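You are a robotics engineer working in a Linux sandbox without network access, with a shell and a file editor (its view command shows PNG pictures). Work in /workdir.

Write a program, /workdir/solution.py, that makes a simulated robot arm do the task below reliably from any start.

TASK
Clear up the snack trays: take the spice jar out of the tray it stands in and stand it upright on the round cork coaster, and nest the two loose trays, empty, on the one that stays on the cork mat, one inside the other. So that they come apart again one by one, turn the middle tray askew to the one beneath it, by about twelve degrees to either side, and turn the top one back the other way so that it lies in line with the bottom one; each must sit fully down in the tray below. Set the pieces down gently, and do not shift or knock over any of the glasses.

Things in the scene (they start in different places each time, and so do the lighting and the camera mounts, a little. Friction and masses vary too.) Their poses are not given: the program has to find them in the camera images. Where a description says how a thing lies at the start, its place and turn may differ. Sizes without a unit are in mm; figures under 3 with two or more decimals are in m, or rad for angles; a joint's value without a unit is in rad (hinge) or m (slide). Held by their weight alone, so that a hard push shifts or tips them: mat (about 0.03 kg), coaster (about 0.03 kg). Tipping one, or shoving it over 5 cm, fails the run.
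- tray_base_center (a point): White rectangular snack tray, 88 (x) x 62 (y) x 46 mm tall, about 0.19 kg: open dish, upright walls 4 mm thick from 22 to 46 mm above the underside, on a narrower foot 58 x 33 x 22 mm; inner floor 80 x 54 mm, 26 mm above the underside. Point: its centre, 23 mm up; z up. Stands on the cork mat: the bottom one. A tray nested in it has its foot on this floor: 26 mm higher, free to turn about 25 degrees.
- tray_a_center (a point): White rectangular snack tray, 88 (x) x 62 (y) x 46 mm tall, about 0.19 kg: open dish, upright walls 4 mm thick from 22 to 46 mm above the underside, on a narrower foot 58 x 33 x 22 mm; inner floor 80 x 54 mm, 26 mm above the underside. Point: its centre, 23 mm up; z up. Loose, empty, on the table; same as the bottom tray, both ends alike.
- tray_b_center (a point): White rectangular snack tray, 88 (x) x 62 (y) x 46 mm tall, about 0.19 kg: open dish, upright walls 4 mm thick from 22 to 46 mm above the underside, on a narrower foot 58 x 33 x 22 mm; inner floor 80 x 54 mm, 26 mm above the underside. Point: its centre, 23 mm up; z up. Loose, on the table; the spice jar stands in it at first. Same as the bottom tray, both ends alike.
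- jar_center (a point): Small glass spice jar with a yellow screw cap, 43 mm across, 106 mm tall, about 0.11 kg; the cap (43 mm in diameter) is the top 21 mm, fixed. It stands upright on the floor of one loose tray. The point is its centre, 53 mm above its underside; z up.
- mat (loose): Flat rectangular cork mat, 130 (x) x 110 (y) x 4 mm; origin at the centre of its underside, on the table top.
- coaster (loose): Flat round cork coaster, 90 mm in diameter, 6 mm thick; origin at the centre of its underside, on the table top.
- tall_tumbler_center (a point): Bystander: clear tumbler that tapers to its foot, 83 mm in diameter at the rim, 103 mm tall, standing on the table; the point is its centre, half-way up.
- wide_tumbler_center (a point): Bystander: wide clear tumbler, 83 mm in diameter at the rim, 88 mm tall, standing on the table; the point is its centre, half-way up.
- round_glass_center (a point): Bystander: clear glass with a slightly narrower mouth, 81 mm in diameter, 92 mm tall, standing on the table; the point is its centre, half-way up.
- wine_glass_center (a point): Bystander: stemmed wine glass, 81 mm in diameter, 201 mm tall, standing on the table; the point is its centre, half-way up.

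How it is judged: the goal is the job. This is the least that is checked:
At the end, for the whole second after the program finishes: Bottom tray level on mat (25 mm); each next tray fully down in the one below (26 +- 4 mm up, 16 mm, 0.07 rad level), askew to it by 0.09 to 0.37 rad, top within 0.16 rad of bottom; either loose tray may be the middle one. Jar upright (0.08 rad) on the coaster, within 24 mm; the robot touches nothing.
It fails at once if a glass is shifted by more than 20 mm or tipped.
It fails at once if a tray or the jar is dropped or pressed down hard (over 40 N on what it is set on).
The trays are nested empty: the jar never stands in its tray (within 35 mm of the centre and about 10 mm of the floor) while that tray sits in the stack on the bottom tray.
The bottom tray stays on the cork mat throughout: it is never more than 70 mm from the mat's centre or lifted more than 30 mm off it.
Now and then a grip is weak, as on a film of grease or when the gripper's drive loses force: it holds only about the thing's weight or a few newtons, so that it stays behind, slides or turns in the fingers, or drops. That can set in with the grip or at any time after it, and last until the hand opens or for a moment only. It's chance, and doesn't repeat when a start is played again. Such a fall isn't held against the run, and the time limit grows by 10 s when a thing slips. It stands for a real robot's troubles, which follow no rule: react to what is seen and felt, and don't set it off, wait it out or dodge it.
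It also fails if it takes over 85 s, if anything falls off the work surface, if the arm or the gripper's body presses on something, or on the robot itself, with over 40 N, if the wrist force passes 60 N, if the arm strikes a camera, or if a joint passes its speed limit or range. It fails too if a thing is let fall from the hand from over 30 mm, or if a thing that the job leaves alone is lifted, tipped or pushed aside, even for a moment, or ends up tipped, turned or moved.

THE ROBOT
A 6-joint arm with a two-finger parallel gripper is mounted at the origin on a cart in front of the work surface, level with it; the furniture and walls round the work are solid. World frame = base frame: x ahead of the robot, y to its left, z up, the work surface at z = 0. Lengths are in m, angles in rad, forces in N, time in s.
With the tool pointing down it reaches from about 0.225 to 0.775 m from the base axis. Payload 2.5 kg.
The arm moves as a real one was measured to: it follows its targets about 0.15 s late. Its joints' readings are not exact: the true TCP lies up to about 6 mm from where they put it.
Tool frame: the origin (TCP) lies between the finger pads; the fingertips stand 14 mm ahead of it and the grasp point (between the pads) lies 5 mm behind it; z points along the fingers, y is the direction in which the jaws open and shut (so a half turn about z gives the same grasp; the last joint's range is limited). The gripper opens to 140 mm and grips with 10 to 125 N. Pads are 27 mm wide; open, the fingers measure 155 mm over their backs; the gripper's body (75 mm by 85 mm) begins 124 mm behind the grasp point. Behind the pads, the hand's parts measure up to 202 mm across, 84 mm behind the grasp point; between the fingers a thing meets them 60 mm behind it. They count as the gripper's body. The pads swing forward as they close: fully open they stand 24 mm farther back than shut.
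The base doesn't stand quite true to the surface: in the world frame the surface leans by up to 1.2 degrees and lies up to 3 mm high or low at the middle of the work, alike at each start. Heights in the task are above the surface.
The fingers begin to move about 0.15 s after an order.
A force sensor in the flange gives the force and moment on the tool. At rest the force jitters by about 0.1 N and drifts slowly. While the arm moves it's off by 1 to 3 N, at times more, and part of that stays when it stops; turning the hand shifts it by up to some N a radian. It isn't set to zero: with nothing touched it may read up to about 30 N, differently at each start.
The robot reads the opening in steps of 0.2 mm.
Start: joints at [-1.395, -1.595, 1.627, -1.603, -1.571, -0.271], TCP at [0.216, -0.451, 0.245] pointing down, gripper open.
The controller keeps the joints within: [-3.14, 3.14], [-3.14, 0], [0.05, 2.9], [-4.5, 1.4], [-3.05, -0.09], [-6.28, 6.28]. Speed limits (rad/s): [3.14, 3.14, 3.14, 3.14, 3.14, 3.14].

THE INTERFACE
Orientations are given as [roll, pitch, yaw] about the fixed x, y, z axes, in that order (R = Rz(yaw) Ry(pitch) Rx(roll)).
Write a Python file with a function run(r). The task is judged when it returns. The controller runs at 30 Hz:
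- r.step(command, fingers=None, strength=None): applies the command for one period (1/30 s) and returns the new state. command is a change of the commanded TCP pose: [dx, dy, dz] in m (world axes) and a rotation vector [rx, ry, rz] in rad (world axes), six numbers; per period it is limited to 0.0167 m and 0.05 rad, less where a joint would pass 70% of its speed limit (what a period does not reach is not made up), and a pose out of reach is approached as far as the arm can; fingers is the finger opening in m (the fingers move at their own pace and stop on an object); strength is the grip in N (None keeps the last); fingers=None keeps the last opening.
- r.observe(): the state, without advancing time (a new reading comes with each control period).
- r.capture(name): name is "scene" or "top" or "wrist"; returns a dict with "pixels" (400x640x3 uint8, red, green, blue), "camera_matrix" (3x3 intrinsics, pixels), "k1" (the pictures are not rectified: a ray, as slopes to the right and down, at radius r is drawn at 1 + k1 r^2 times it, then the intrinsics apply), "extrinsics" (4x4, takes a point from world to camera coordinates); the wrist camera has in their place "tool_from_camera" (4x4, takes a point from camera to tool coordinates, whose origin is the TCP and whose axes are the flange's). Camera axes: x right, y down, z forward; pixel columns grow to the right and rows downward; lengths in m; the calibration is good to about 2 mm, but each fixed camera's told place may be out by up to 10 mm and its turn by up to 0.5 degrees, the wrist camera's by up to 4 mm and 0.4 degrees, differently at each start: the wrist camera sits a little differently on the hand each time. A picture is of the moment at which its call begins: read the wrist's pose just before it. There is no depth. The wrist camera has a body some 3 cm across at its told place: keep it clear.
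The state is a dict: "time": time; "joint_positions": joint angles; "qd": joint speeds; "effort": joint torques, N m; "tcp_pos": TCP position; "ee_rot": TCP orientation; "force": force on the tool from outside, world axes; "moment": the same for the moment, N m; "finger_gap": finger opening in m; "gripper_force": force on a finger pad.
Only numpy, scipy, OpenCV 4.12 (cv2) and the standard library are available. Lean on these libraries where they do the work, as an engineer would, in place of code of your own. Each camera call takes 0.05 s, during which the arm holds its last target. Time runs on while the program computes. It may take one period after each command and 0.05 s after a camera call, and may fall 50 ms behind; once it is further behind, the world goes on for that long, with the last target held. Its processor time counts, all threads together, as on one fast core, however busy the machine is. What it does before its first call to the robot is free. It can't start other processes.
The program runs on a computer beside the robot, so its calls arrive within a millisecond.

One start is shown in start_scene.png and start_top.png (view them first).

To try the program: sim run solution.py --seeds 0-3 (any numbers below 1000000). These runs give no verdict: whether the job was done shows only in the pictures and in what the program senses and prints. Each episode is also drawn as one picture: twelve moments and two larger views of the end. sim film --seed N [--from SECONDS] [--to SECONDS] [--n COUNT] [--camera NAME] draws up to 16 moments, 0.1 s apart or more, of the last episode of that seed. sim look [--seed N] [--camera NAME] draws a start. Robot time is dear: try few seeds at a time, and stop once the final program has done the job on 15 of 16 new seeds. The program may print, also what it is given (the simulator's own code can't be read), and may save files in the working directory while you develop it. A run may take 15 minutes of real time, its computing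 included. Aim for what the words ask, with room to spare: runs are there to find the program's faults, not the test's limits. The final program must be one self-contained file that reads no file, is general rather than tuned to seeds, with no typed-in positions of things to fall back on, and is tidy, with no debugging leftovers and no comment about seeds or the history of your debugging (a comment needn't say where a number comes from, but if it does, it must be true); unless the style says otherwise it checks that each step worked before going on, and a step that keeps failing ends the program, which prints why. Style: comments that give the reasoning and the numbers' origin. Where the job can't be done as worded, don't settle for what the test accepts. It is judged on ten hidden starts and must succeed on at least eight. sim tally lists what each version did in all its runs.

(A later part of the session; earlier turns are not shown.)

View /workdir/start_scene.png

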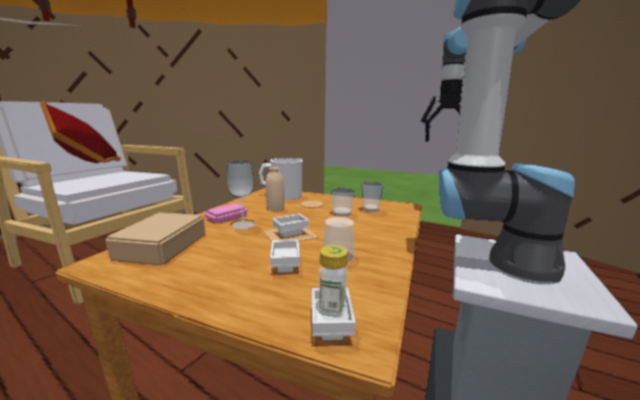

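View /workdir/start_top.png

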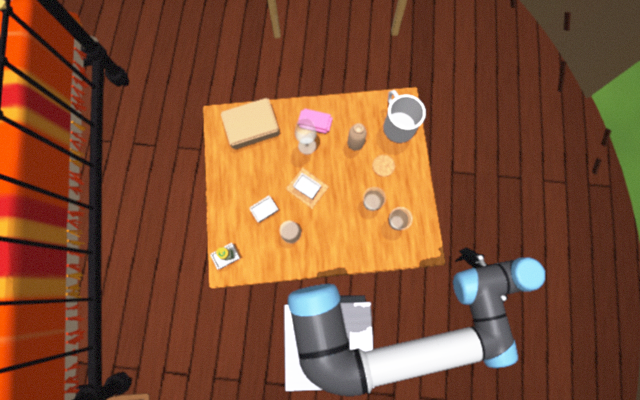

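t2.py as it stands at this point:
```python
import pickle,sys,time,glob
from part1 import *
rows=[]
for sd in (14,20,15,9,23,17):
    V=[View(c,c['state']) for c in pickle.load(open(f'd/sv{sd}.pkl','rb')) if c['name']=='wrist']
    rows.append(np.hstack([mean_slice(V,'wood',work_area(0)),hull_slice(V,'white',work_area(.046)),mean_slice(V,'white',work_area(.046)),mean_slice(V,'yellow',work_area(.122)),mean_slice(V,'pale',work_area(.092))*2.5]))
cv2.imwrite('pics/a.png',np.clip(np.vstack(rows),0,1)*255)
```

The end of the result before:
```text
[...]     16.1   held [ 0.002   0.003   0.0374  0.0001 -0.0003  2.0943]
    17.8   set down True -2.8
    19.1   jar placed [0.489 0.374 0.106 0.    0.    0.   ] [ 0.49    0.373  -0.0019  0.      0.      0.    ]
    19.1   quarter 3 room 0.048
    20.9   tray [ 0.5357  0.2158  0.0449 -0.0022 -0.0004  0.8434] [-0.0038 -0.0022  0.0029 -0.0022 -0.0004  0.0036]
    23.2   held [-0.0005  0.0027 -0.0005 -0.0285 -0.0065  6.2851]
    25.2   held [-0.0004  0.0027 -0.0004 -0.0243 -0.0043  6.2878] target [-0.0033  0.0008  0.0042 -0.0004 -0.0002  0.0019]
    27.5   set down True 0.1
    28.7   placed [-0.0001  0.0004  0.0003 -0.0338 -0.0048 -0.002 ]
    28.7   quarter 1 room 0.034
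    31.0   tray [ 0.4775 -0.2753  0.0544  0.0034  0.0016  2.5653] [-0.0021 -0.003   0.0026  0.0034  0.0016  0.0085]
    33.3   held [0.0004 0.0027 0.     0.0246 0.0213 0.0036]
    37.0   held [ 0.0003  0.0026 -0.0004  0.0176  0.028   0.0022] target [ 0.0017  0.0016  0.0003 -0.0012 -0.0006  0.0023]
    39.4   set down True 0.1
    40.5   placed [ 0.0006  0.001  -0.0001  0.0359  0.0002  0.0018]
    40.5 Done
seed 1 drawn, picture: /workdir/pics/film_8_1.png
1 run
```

View /workdir/pics/film_8_1.png

```bash
cd /workdir; cat > show.py <<'E'
import pickle,sys,cv2,numpy as np
caps,log=pickle.load(open(f'd/r{sys.argv[1]}.pkl','rb'))
a=int(sys.argv[2]) if len(sys.argv)>2 else 6
ims=[]
for i,c in list(enumerate(caps))[a:a+20]:
    m=cv2.resize(np.ascontiguousarray(c['pixels'][40:380,160:480,::-1]),None,fx=1.2,fy=1.2); cv2.putText(m,'%d %.1f'%(i,c['state']['time']),(3,15),0,.5,(0,255,0)); ims.append(m)
while len(ims)%5: ims.append(ims[0]*0)
cv2.imwrite('pics/a.png',np.vstack([np.hstack(ims[i:i+5]) for i in range(0,len(ims),5)]))
E
cat > tr.py <<'E'
import pickle,sys,numpy as np
np.set_printoptions(precision=2,suppress=True)
caps,log=pickle.load(open(f'd/r{sys.argv[1]}.pkl','rb'))
k=int(sys.argv[4]) if len(sys.argv)>4 else 1
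for c,f,s in log[::k]:
    if float(sys.argv[2])<=s['time']<=float(sys.argv[3]): print('%.2f dz %.2f'%(s['time'],c[2]*1e3),(s['tcp_pos']*1e3).round(1),s['force'],s['moment'],'gap %.1f gf %.1f'%(s['finger_gap']*1e3,s['gripper_force']))
E
python3 show.py 1; python3 tr.py 1 26.3 28.0; python3 tr.py 1 22.2 23.4 2;python3 tr.py 1 16.8 18.2
```

View /workdir/pics/a.png

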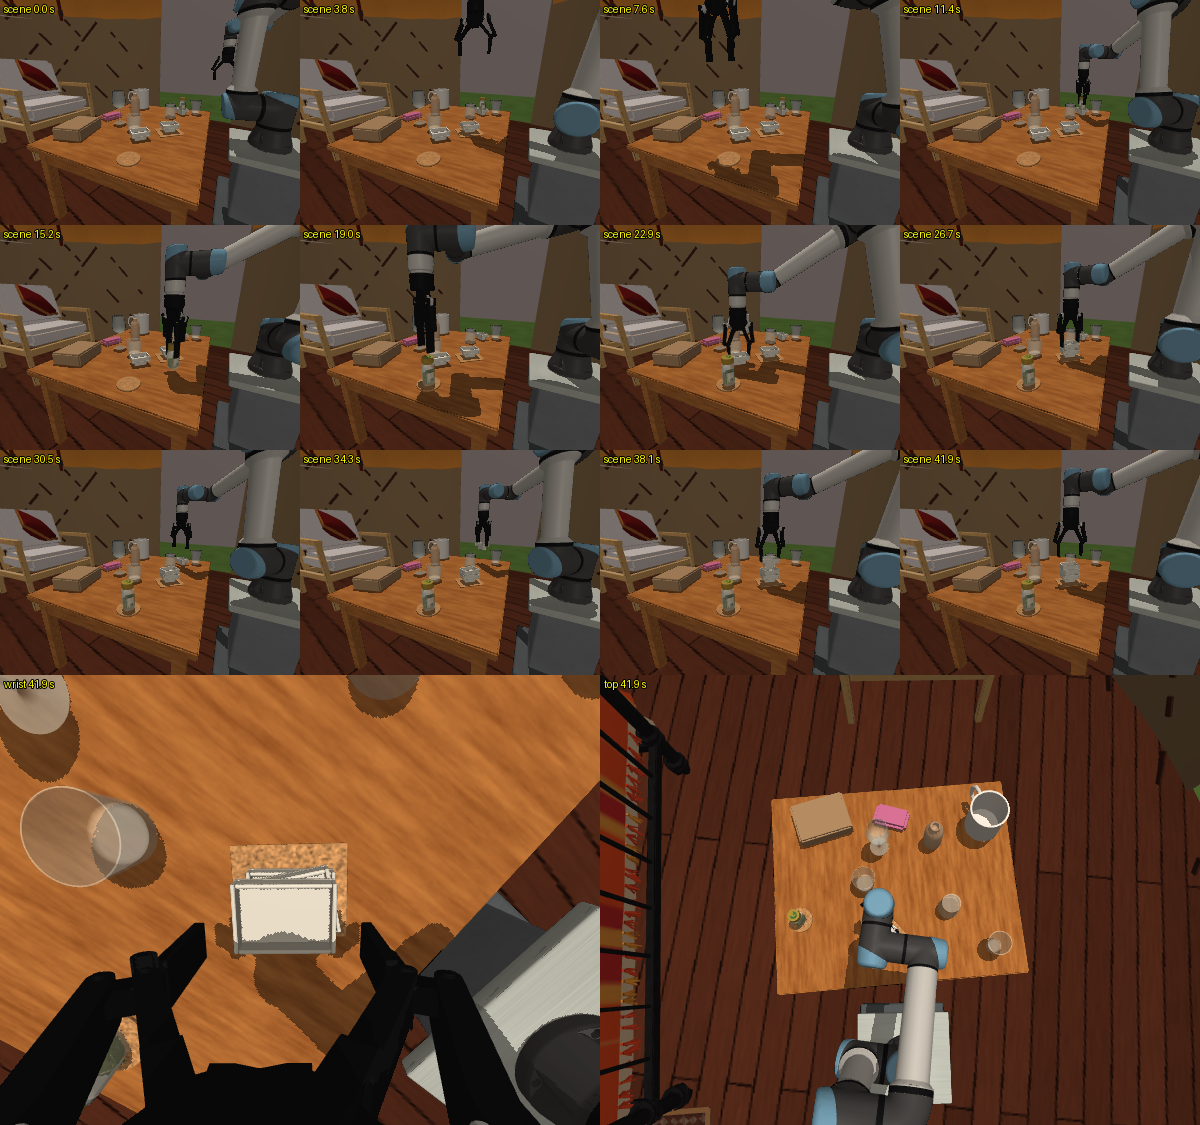

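```text
26.30 dz -3.33 [439.   68.8  96.1] [ 3.05 -3.1  -3.56] [ 0.02 -0.02  0.01] gap 86.1 gf 43.1
26.33 dz -3.19 [439.1  68.7  94.1] [ 3.45 -2.37 -3.47] [ 0.03 -0.02  0.02] gap 86.1 gf 43.1
26.37 dz -2.81 [439.1  68.7  91.6] [ 2.42 -2.38 -3.84] [ 0.03 -0.01  0.01] gap 86.1 gf 43.1
26.40 dz -2.44 [439.1  68.7  89. ] [ 2.43 -2.98 -4.34] [ 0.04 -0.01  0.01] gap 86.1 gf 43.1
26.43 dz -2.07 [439.1  68.7  86.2] [ 2.62 -3.36 -4.54] [ 0.02 -0.01  0.  ] gap 86.1 gf 43.2
26.47 dz -1.70 [439.   68.7  83.5] [ 2.52 -2.11 -4.99] [ 0.03 -0.    0.01] gap 86.1 gf 43.2
26.50 dz -1.33 [439.   68.7  80.9] [ 2.87 -2.47 -5.32] [ 0.03 -0.01  0.01] gap 86.1 gf 43.2
26.53 dz -0.96 [439.   68.7  78.5] [ 2.29 -3.48 -4.73] [ 0.02 -0.01  0.01] gap 86.1 gf 43.2
26.57 dz -0.59 [438.9  68.7  76.5] [ 2.79 -2.39 -4.88] [ 0.03 -0.01  0.01] gap 86.1 gf 43.2
26.60 dz -0.22 [438.9  68.7  74.8] [ 2.71 -2.15 -4.59] [ 0.02 -0.01  0.02] gap 86.1 gf 43.2
26.63 dz 0.00 [438.9  68.7  73.4] [ 2.61 -2.65 -4.09] [ 0.03 -0.01  0.01] gap 86.1 gf 43.2
26.67 dz 0.00 [438.9  68.7  72.4] [ 2.78 -2.8  -3.92] [ 0.02 -0.03  0.01] gap 86.1 gf 43.2
26.70 dz 0.00 [438.9  68.7  71.6] [ 2.38 -2.64 -4.02] [ 0.02 -0.    0.01] gap 86.1 gf 43.2
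26.73 dz 0.00 [438.9  68.7  71. ] [ 2.45 -2.91 -3.68] [ 0.02 -0.02  0.01] gap 86.1 gf 43.2
26.77 dz 0.00 [438.9  68.7  70.7] [ 2.66 -3.01 -3.44] [ 0.02 -0.01  0.01] gap 86.1 gf 43.2
26.80 dz 0.00 [438.9  68.7  70.5] [ 2.47 -3.14 -3.5 ] [ 0.02 -0.02  0.01] gap 86.1 gf 43.2
26.83 dz 0.00 [438.9  68.7  70.4] [ 2.57 -2.69 -3.56] [ 0.02 -0.02  0.01] gap 86.1 gf 43.2
26.87 dz 0.00 [438.9  68.7  70.3] [ 2.83 -3.04 -3.57] [ 0.02 -0.02  0.01] gap 86.1 gf 43.1
26.90 dz 0.00 [438.9  68.7  70.2] [ 2.82 -2.6  -3.35] [ 0.02 -0.02  0.01] gap 86.1 gf 43.2
26.93 dz 0.00 [439.   68.7  70.2] [ 2.74 -2.92 -3.56] [ 0.02 -0.01  0.01] gap 86.1 gf 43.1
26.97 dz 0.00 [439.   68.7  70.2] [ 2.56 -2.84 -3.75] [ 0.02 -0.01  0.01] gap 86.1 gf 43.1
27.00 dz -0.50 [439.   68.7  70.1] [ 3.   -3.01 -3.62] [ 0.03 -0.01  0.01] gap 86.1 gf 43.1
27.03 dz -0.50 [439.   68.7  70.1] [ 2.68 -2.6  -3.48] [ 0.02 -0.01  0.01] gap 86.1 gf 43.1
27.07 dz -0.50 [439.   68.7  70. ] [ 2.82 -2.94 -3.32] [ 0.02 -0.02  0.01] gap 86.1 gf 43.1
27.10 dz -0.50 [439.   68.7  69.8] [ 2.74 -3.1  -3.65] [ 0.02 -0.02  0.02] gap 86.1 gf 43.1
27.13 dz -0.50 [439.   68.7  69.5] [ 2.98 -3.22 -3.59] [ 0.02 -0.02  0.01] gap 86.1 gf 43.1
27.17 dz -0.50 [439.   68.7  69.1] [ 2.78 -3.1  -3.59] [ 0.03 -0.02  0.01] gap 86.1 gf 43.1
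27.20 dz -0.50 [439.   68.7  68.7] [ 2.84 -3.07 -3.68] [ 0.02 -0.02  0.01] gap 86.1 gf 43.1
27.23 dz -0.50 [439.   68.7  68.2] [ 2.92 -3.03 -3.79] [ 0.03 -0.01  0.01] gap 86.1 gf 43.1
27.27 dz -0.50 [439.   68.7  67.7] [ 2.66 -2.86 -4.04] [ 0.03 -0.01  0.01] gap 86.1 gf 43.1
27.30 dz -0.50 [439.   68.7  67.3] [ 2.69 -2.79 -4.12] [ 0.03 -0.01  0.  ] gap 86.1 gf 43.1
27.33 dz -0.50 [439.   68.7  66.8] [ 2.83 -2.9  -3.96] [ 0.02 -0.02  0.01] gap 86.1 gf 43.1
27.37 dz -0.50 [439.   68.7  66.3] [ 2.52 -2.74 -3.9 ] [ 0.03 -0.01  0.01] gap 86.1 gf 43.1
27.40 dz -0.50 [439.   68.7  65.8] [ 2.85 -2.29 -4.09] [ 0.03 -0.01  0.01] gap 86.1 gf 43.1
27.43 dz -0.50 [439.   68.7  65.3] [ 2.53 -2.5  -4.12] [ 0.03 -0.01  0.01] gap 86.1 gf 43.1
27.47 dz -0.50 [439.   68.7  64.8] [ 2.42 -2.8  -4.34] [ 0.03 -0.01  0.01] gap 86.1 gf 43.1
27.50 dz -0.50 [439.   68.7  64.3] [-0.61 -3.13  9.21] [-0.36  1.23 -0.03] gap 86.1 gf 44.3
27.53 dz 2.06 [439.2  68.5  64.2] [-6.21 -1.92 22.43] [-0.12  3.48 -0.08] gap 86.1 gf 45.2
27.57 dz 0.00 [439.2  68.5  64.2] [-8.17 -1.78 24.67] [-0.05  4.1  -0.09] gap 86.1 gf 45.5
27.60 dz 0.00 [439.2  68.5  64.3] [-5.22 -2.03 16.14] [-0.06  3.11 -0.09] gap 86.1 gf 44.8
27.63 dz 0.00 [439.1  68.6  64.3] [-3.28 -2.24 10.45] [-0.1   2.32 -0.07] gap 86.1 gf 44.4
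27.67 dz 0.00 [439.1  68.6  64.4] [-2.12 -2.57  7.45] [-0.11  1.86 -0.06] gap 86.1 gf 44.1
27.70 dz 0.00 [439.1  68.6  64.3] [ 2.09 -2.22 -2.62] [0.11 0.14 0.01] gap 88.5 gf 0.3
27.73 dz 0.00 [439.1  68.7  64.3] [ 2.47 -2.71 -2.  ] [0.03 0.   0.01] gap 96.1 gf 0.0
27.77 dz 0.00 [439.1  68.7  64.3] [ 2.42 -2.48 -1.68] [ 0.04 -0.    0.01] gap 104.3 gf 0.0
27.80 dz 0.00 [439.1  68.7  64.3] [ 2.61 -2.54 -2.12] [ 0.03 -0.01  0.01] gap 109.3 gf 0.0
27.83 dz 0.74 [439.1  68.7  64.3] [ 2.81 -2.47 -1.95] [ 0.04 -0.    0.01] gap 110.0 gf 0.0
27.87 dz 1.48 [439.1  68.7  64.3] [ 2.41 -2.44 -2.33] [ 0.03 -0.01  0.01] gap 110.0 gf 0.0
27.90 dz 2.22 [439.   68.7  64.5] [ 2.75 -2.65 -2.65] [ 0.04 -0.01  0.01] gap 110.0 gf 0.0
27.93 dz 2.96 [439.   68.7  65.1] [ 2.71 -2.34 -2.63] [ 0.04 -0.01  0.01] gap 110.0 gf 0.0
27.97 dz 3.70 [438.9  68.7  66. ] [ 2.57 -2.27 -2.88] [ 0.04 -0.    0.02] gap 110.0 gf 0.0
28.00 dz 4.44 [438.9  68.7  67.6] [ 2.81 -3.06 -2.7 ] [ 0.04 -0.01  0.02] gap 110.0 gf 0.0
22.20 dz 0.00 [535.6 215.8  35.5] [ 2.46 -3.36 -2.33] [ 0.04 -0.    0.  ] gap 110.0 gf 0.0
22.27 dz 0.00 [535.6 215.8  33.5] [ 3.21 -3.25 -2.27] [ 0.04 -0.01  0.01] gap 110.0 gf 0.0
22.33 dz 0.00 [535.6 215.8  32.6] [ 2.52 -3.09 -1.64] [ 0.03 -0.01  0.01] gap 110.0 gf 0.0
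22.40 dz 0.00 [535.7 215.8  32.2] [ 2.39 -2.84 -1.85] [ 0.04 -0.02  0.01] gap 107.7 gf 0.0
22.47 dz 0.00 [535.6 215.7  32.1] [ 0.07 -6.57 -2.36] [-0.56  0.4   0.01] gap 91.9 gf 0.3
22.53 dz 0.00 [535.9 215.9  32.4] [ 1.84 -3.04  1.31] [0.01 0.14 0.01] gap 86.1 gf 43.5
22.60 dz 0.00 [535.9 215.9  32.4] [ 1.9  -2.83  3.32] [-0.06  0.27  0.01] gap 86.1 gf 43.7
22.67 dz 0.74 [535.9 215.9  32.4] [ 2.48 -3.03  1.96] [-0.02  0.12  0.01] gap 86.1 gf 43.7
22.73 dz 1.33 [535.7 215.8  32.5] [ 2.4  -3.51 -4.11] [ 0.02 -0.    0.01] gap 86.1 gf 43.1
22.80 dz 1.33 [535.5 215.8  33.4] [ 2.3  -2.81 -3.93] [ 0.03 -0.01  0.01] gap 86.1 gf 43.1
22.87 dz 1.33 [535.5 215.8  35.4] [ 3.   -3.   -3.93] [ 0.03 -0.01  0.01] gap 86.1 gf 43.1
22.93 dz 0.96 [535.5 215.8  37.7] [ 3.04 -2.47 -3.65] [ 0.04 -0.01  0.02] gap 86.1 gf 43.1
23.00 dz 0.22 [535.6 215.8  40.2] [ 2.15 -2.82 -3.48] [0.04 0.   0.01] gap 86.1 gf 43.1
23.07 dz 0.00 [535.6 215.8  42.1] [ 2.28 -2.25 -3.74] [ 0.04 -0.02  0.01] gap 86.1 gf 43.1
23.13 dz 0.00 [535.6 215.8  43.1] [ 2.15 -2.87 -3.99] [ 0.04 -0.01  0.01] gap 86.1 gf 43.1
23.25 dz 0.52 [535.6 215.8  43.7] [ 2.46 -3.01 -3.98] [ 0.04 -0.01  0.02] gap 86.1 gf 43.2
23.32 dz 0.52 [535.5 215.8  43.9] [ 2.37 -2.99 -4.29] [ 0.04 -0.01  0.02] gap 86.1 gf 43.2
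23.38 dz 0.52 [535.5 215.8  44.5] [ 2.57 -2.89 -3.96] [ 0.04 -0.02  0.01] gap 86.1 gf 43.2
16.80 dz -0.50 [487.9 375.   81.3] [-5.21 -5.85 -2.73] [ 0.03 -0.01  0.01] gap 41.7 gf 23.0
16.83 dz -0.50 [487.9 375.   81.2] [-5.13 -5.82 -2.86] [ 0.02 -0.01  0.01] gap 41.7 gf 23.0
16.87 dz -0.50 [488.  375.   81.1] [-4.88 -5.79 -2.58] [ 0.02 -0.01  0.01] gap 41.7 gf 23.0
16.90 dz -0.50 [488.  375.   80.9] [-4.82 -5.81 -2.62] [ 0.03 -0.01  0.01] gap 41.7 gf 23.0
16.93 dz -0.50 [488.  375.   80.6] [-4.91 -5.75 -2.51] [ 0.03 -0.    0.01] gap 41.7 gf 23.0
16.97 dz -0.50 [488.  375.   80.2] [-5.19 -6.14 -2.24] [ 0.03 -0.01  0.02] gap 41.7 gf 23.0
17.00 dz -0.50 [488.  375.   79.8] [-5.2  -5.8  -2.33] [ 0.03 -0.    0.02] gap 41.7 gf 23.0
17.03 dz -0.50 [487.9 375.   79.4] [-4.8  -6.1  -2.43] [ 0.02 -0.01  0.02] gap 41.7 gf 23.0
17.07 dz -0.50 [487.9 375.   78.9] [-5.33 -5.91 -2.87] [ 0.02 -0.    0.01] gap 41.7 gf 23.0
17.10 dz -0.50 [487.9 375.   78.4] [-5.08 -5.58 -2.73] [ 0.03 -0.01  0.01] gap 41.7 gf 23.0
17.13 dz -0.50 [487.9 375.   77.9] [-5.32 -5.51 -2.5 ] [ 0.02 -0.01  0.02] gap 41.7 gf 23.0
17.17 dz -0.50 [487.9 375.   77.4] [-5.   -5.57 -2.51] [ 0.02 -0.    0.01] gap 41.7 gf 23.0
17.20 dz -0.50 [487.9 375.   76.9] [-4.94 -5.35 -2.97] [ 0.03 -0.01  0.01] gap 41.7 gf 23.0
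17.23 dz -0.50 [487.9 375.   76.4] [-4.86 -5.53 -2.66] [ 0.03 -0.    0.01] gap 41.7 gf 23.0
17.27 dz -0.50 [487.9 375.   75.9] [-4.99 -5.88 -2.87] [ 0.02 -0.01  0.01] gap 41.7 gf 23.0
17.30 dz -0.50 [487.9 375.   75.4] [-5.06 -5.71 -2.78] [ 0.02 -0.01  0.01] gap 41.7 gf 23.0
17.33 dz -0.50 [487.9 375.   74.9] [-5.15 -5.9  -3.35] [ 0.03 -0.02  0.02] gap 41.7 gf 23.0
17.37 dz -0.50 [487.9 375.   74.5] [-4.45 -6.05 -3.42] [ 0.03 -0.01  0.02] gap 41.7 gf 23.0
17.40 dz -0.50 [487.9 375.   73.9] [-4.73 -6.06 -3.01] [ 0.03 -0.01  0.02] gap 41.7 gf 23.0
17.43 dz -0.50 [487.9 375.   73.4] [-4.87 -5.78 -2.81] [ 0.03 -0.01  0.02] gap 41.7 gf 23.0
17.47 dz -0.50 [487.9 375.   73. ] [-4.5  -5.68 -2.74] [ 0.02 -0.01  0.02] gap 41.7 gf 23.0
17.50 dz -0.50 [487.9 375.   72.4] [-4.51 -5.71 -3.07] [ 0.03 -0.01  0.02] gap 41.7 gf 23.0
17.53 dz -0.50 [487.9 375.   71.9] [-4.46 -5.68 -2.92] [ 0.02 -0.01  0.02] gap 41.7 gf 23.0
17.57 dz -0.50 [487.9 375.   71.5] [-4.96 -5.68 -2.76] [ 0.02 -0.01  0.02] gap 41.7 gf 23.0
17.60 dz -0.50 [487.9 375.   70.9] [-4.72 -5.68 -2.53] [ 0.03 -0.01  0.02] gap 41.7 gf 23.0
17.63 dz -0.50 [487.9 375.   70.5] [-4.93 -5.64 -2.88] [ 0.02 -0.01  0.01] gap 41.7 gf 23.0
17.67 dz -0.50 [487.9 375.   70. ] [-5.04 -5.7  -2.88] [ 0.02 -0.01  0.01] gap 41.7 gf 23.0
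17.70 dz -0.50 [487.9 375.   69.5] [-4.66 -5.15 -3.31] [ 0.03 -0.01  0.01] gap 41.7 gf 23.0
17.73 dz -0.50 [487.9 375.   69. ] [-5.37 -5.12  0.04] [0.06 0.23 0.01] gap 41.7 gf 22.8
17.77 dz -0.50 [488.  375.   68.6] [-6.02 -5.23  0.46] [0.1  0.28 0.01] gap 41.7 gf 22.9
17.80 dz 2.22 [488.  375.1  68.2] [-5.93 -4.99  0.54] [0.1  0.29 0.  ] gap 41.7 gf 23.1
17.83 dz 0.00 [488.  375.1  67.8] [-5.52 -4.88  0.04] [0.06 0.21 0.01] gap 41.7 gf 23.0
17.87 dz 0.00 [488.  375.   67.8] [-4.86 -5.03 -0.95] [0.08 0.13 0.01] gap 41.7 gf 23.0
17.90 dz 0.00 [487.9 375.   67.9] [-4.59 -5.12 -2.8 ] [ 0.04 -0.02  0.02] gap 41.7 gf 22.8
17.93 dz 0.00 [487.9 375.   68.1] [-4.79 -4.87 -2.63] [ 0.02 -0.01  0.  ] gap 41.7 gf 22.8
17.97 dz 0.00 [487.9 375.   68.2] [-4.64 -5.14 -1.74] [ 0.02 -0.01  0.01] gap 44.1 gf 0.0
18.00 dz 0.00 [488.  375.   68.3] [-4.93 -5.22 -1.37] [0.03 0.   0.01] gap 51.7 gf 0.0
18.03 dz 0.00 [488.  375.   68.4] [-4.99 -5.4  -1.52] [ 0.03 -0.01  0.  ] gap 59.9 gf 0.0
18.07 dz 0.00 [488.  375.   68.5] [-5.01 -5.19 -1.49] [0.03 0.   0.01] gap 68.3 gf 0.0
18.10 dz 0.00 [488.  375.   68.5] [-4.72 -5.36 -1.67] [ 0.03 -0.    0.01] gap 74.2 gf 0.0
18.13 dz 0.74 [488.  375.   68.6] [-5.07 -5.28 -1.67] [ 0.03 -0.01  0.  ] gap 74.9 gf 0.0
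18.17 dz 1.48 [488.  375.   68.6] [-5.02 -5.48 -1.81] [ 0.02 -0.    0.01] gap 75.0 gf 0.0
18.20 dz 2.22 [487.9 375.   68.8] [-4.71 -5.52 -1.95] [ 0.03 -0.    0.02] gap 75.0 gf 0.0
```

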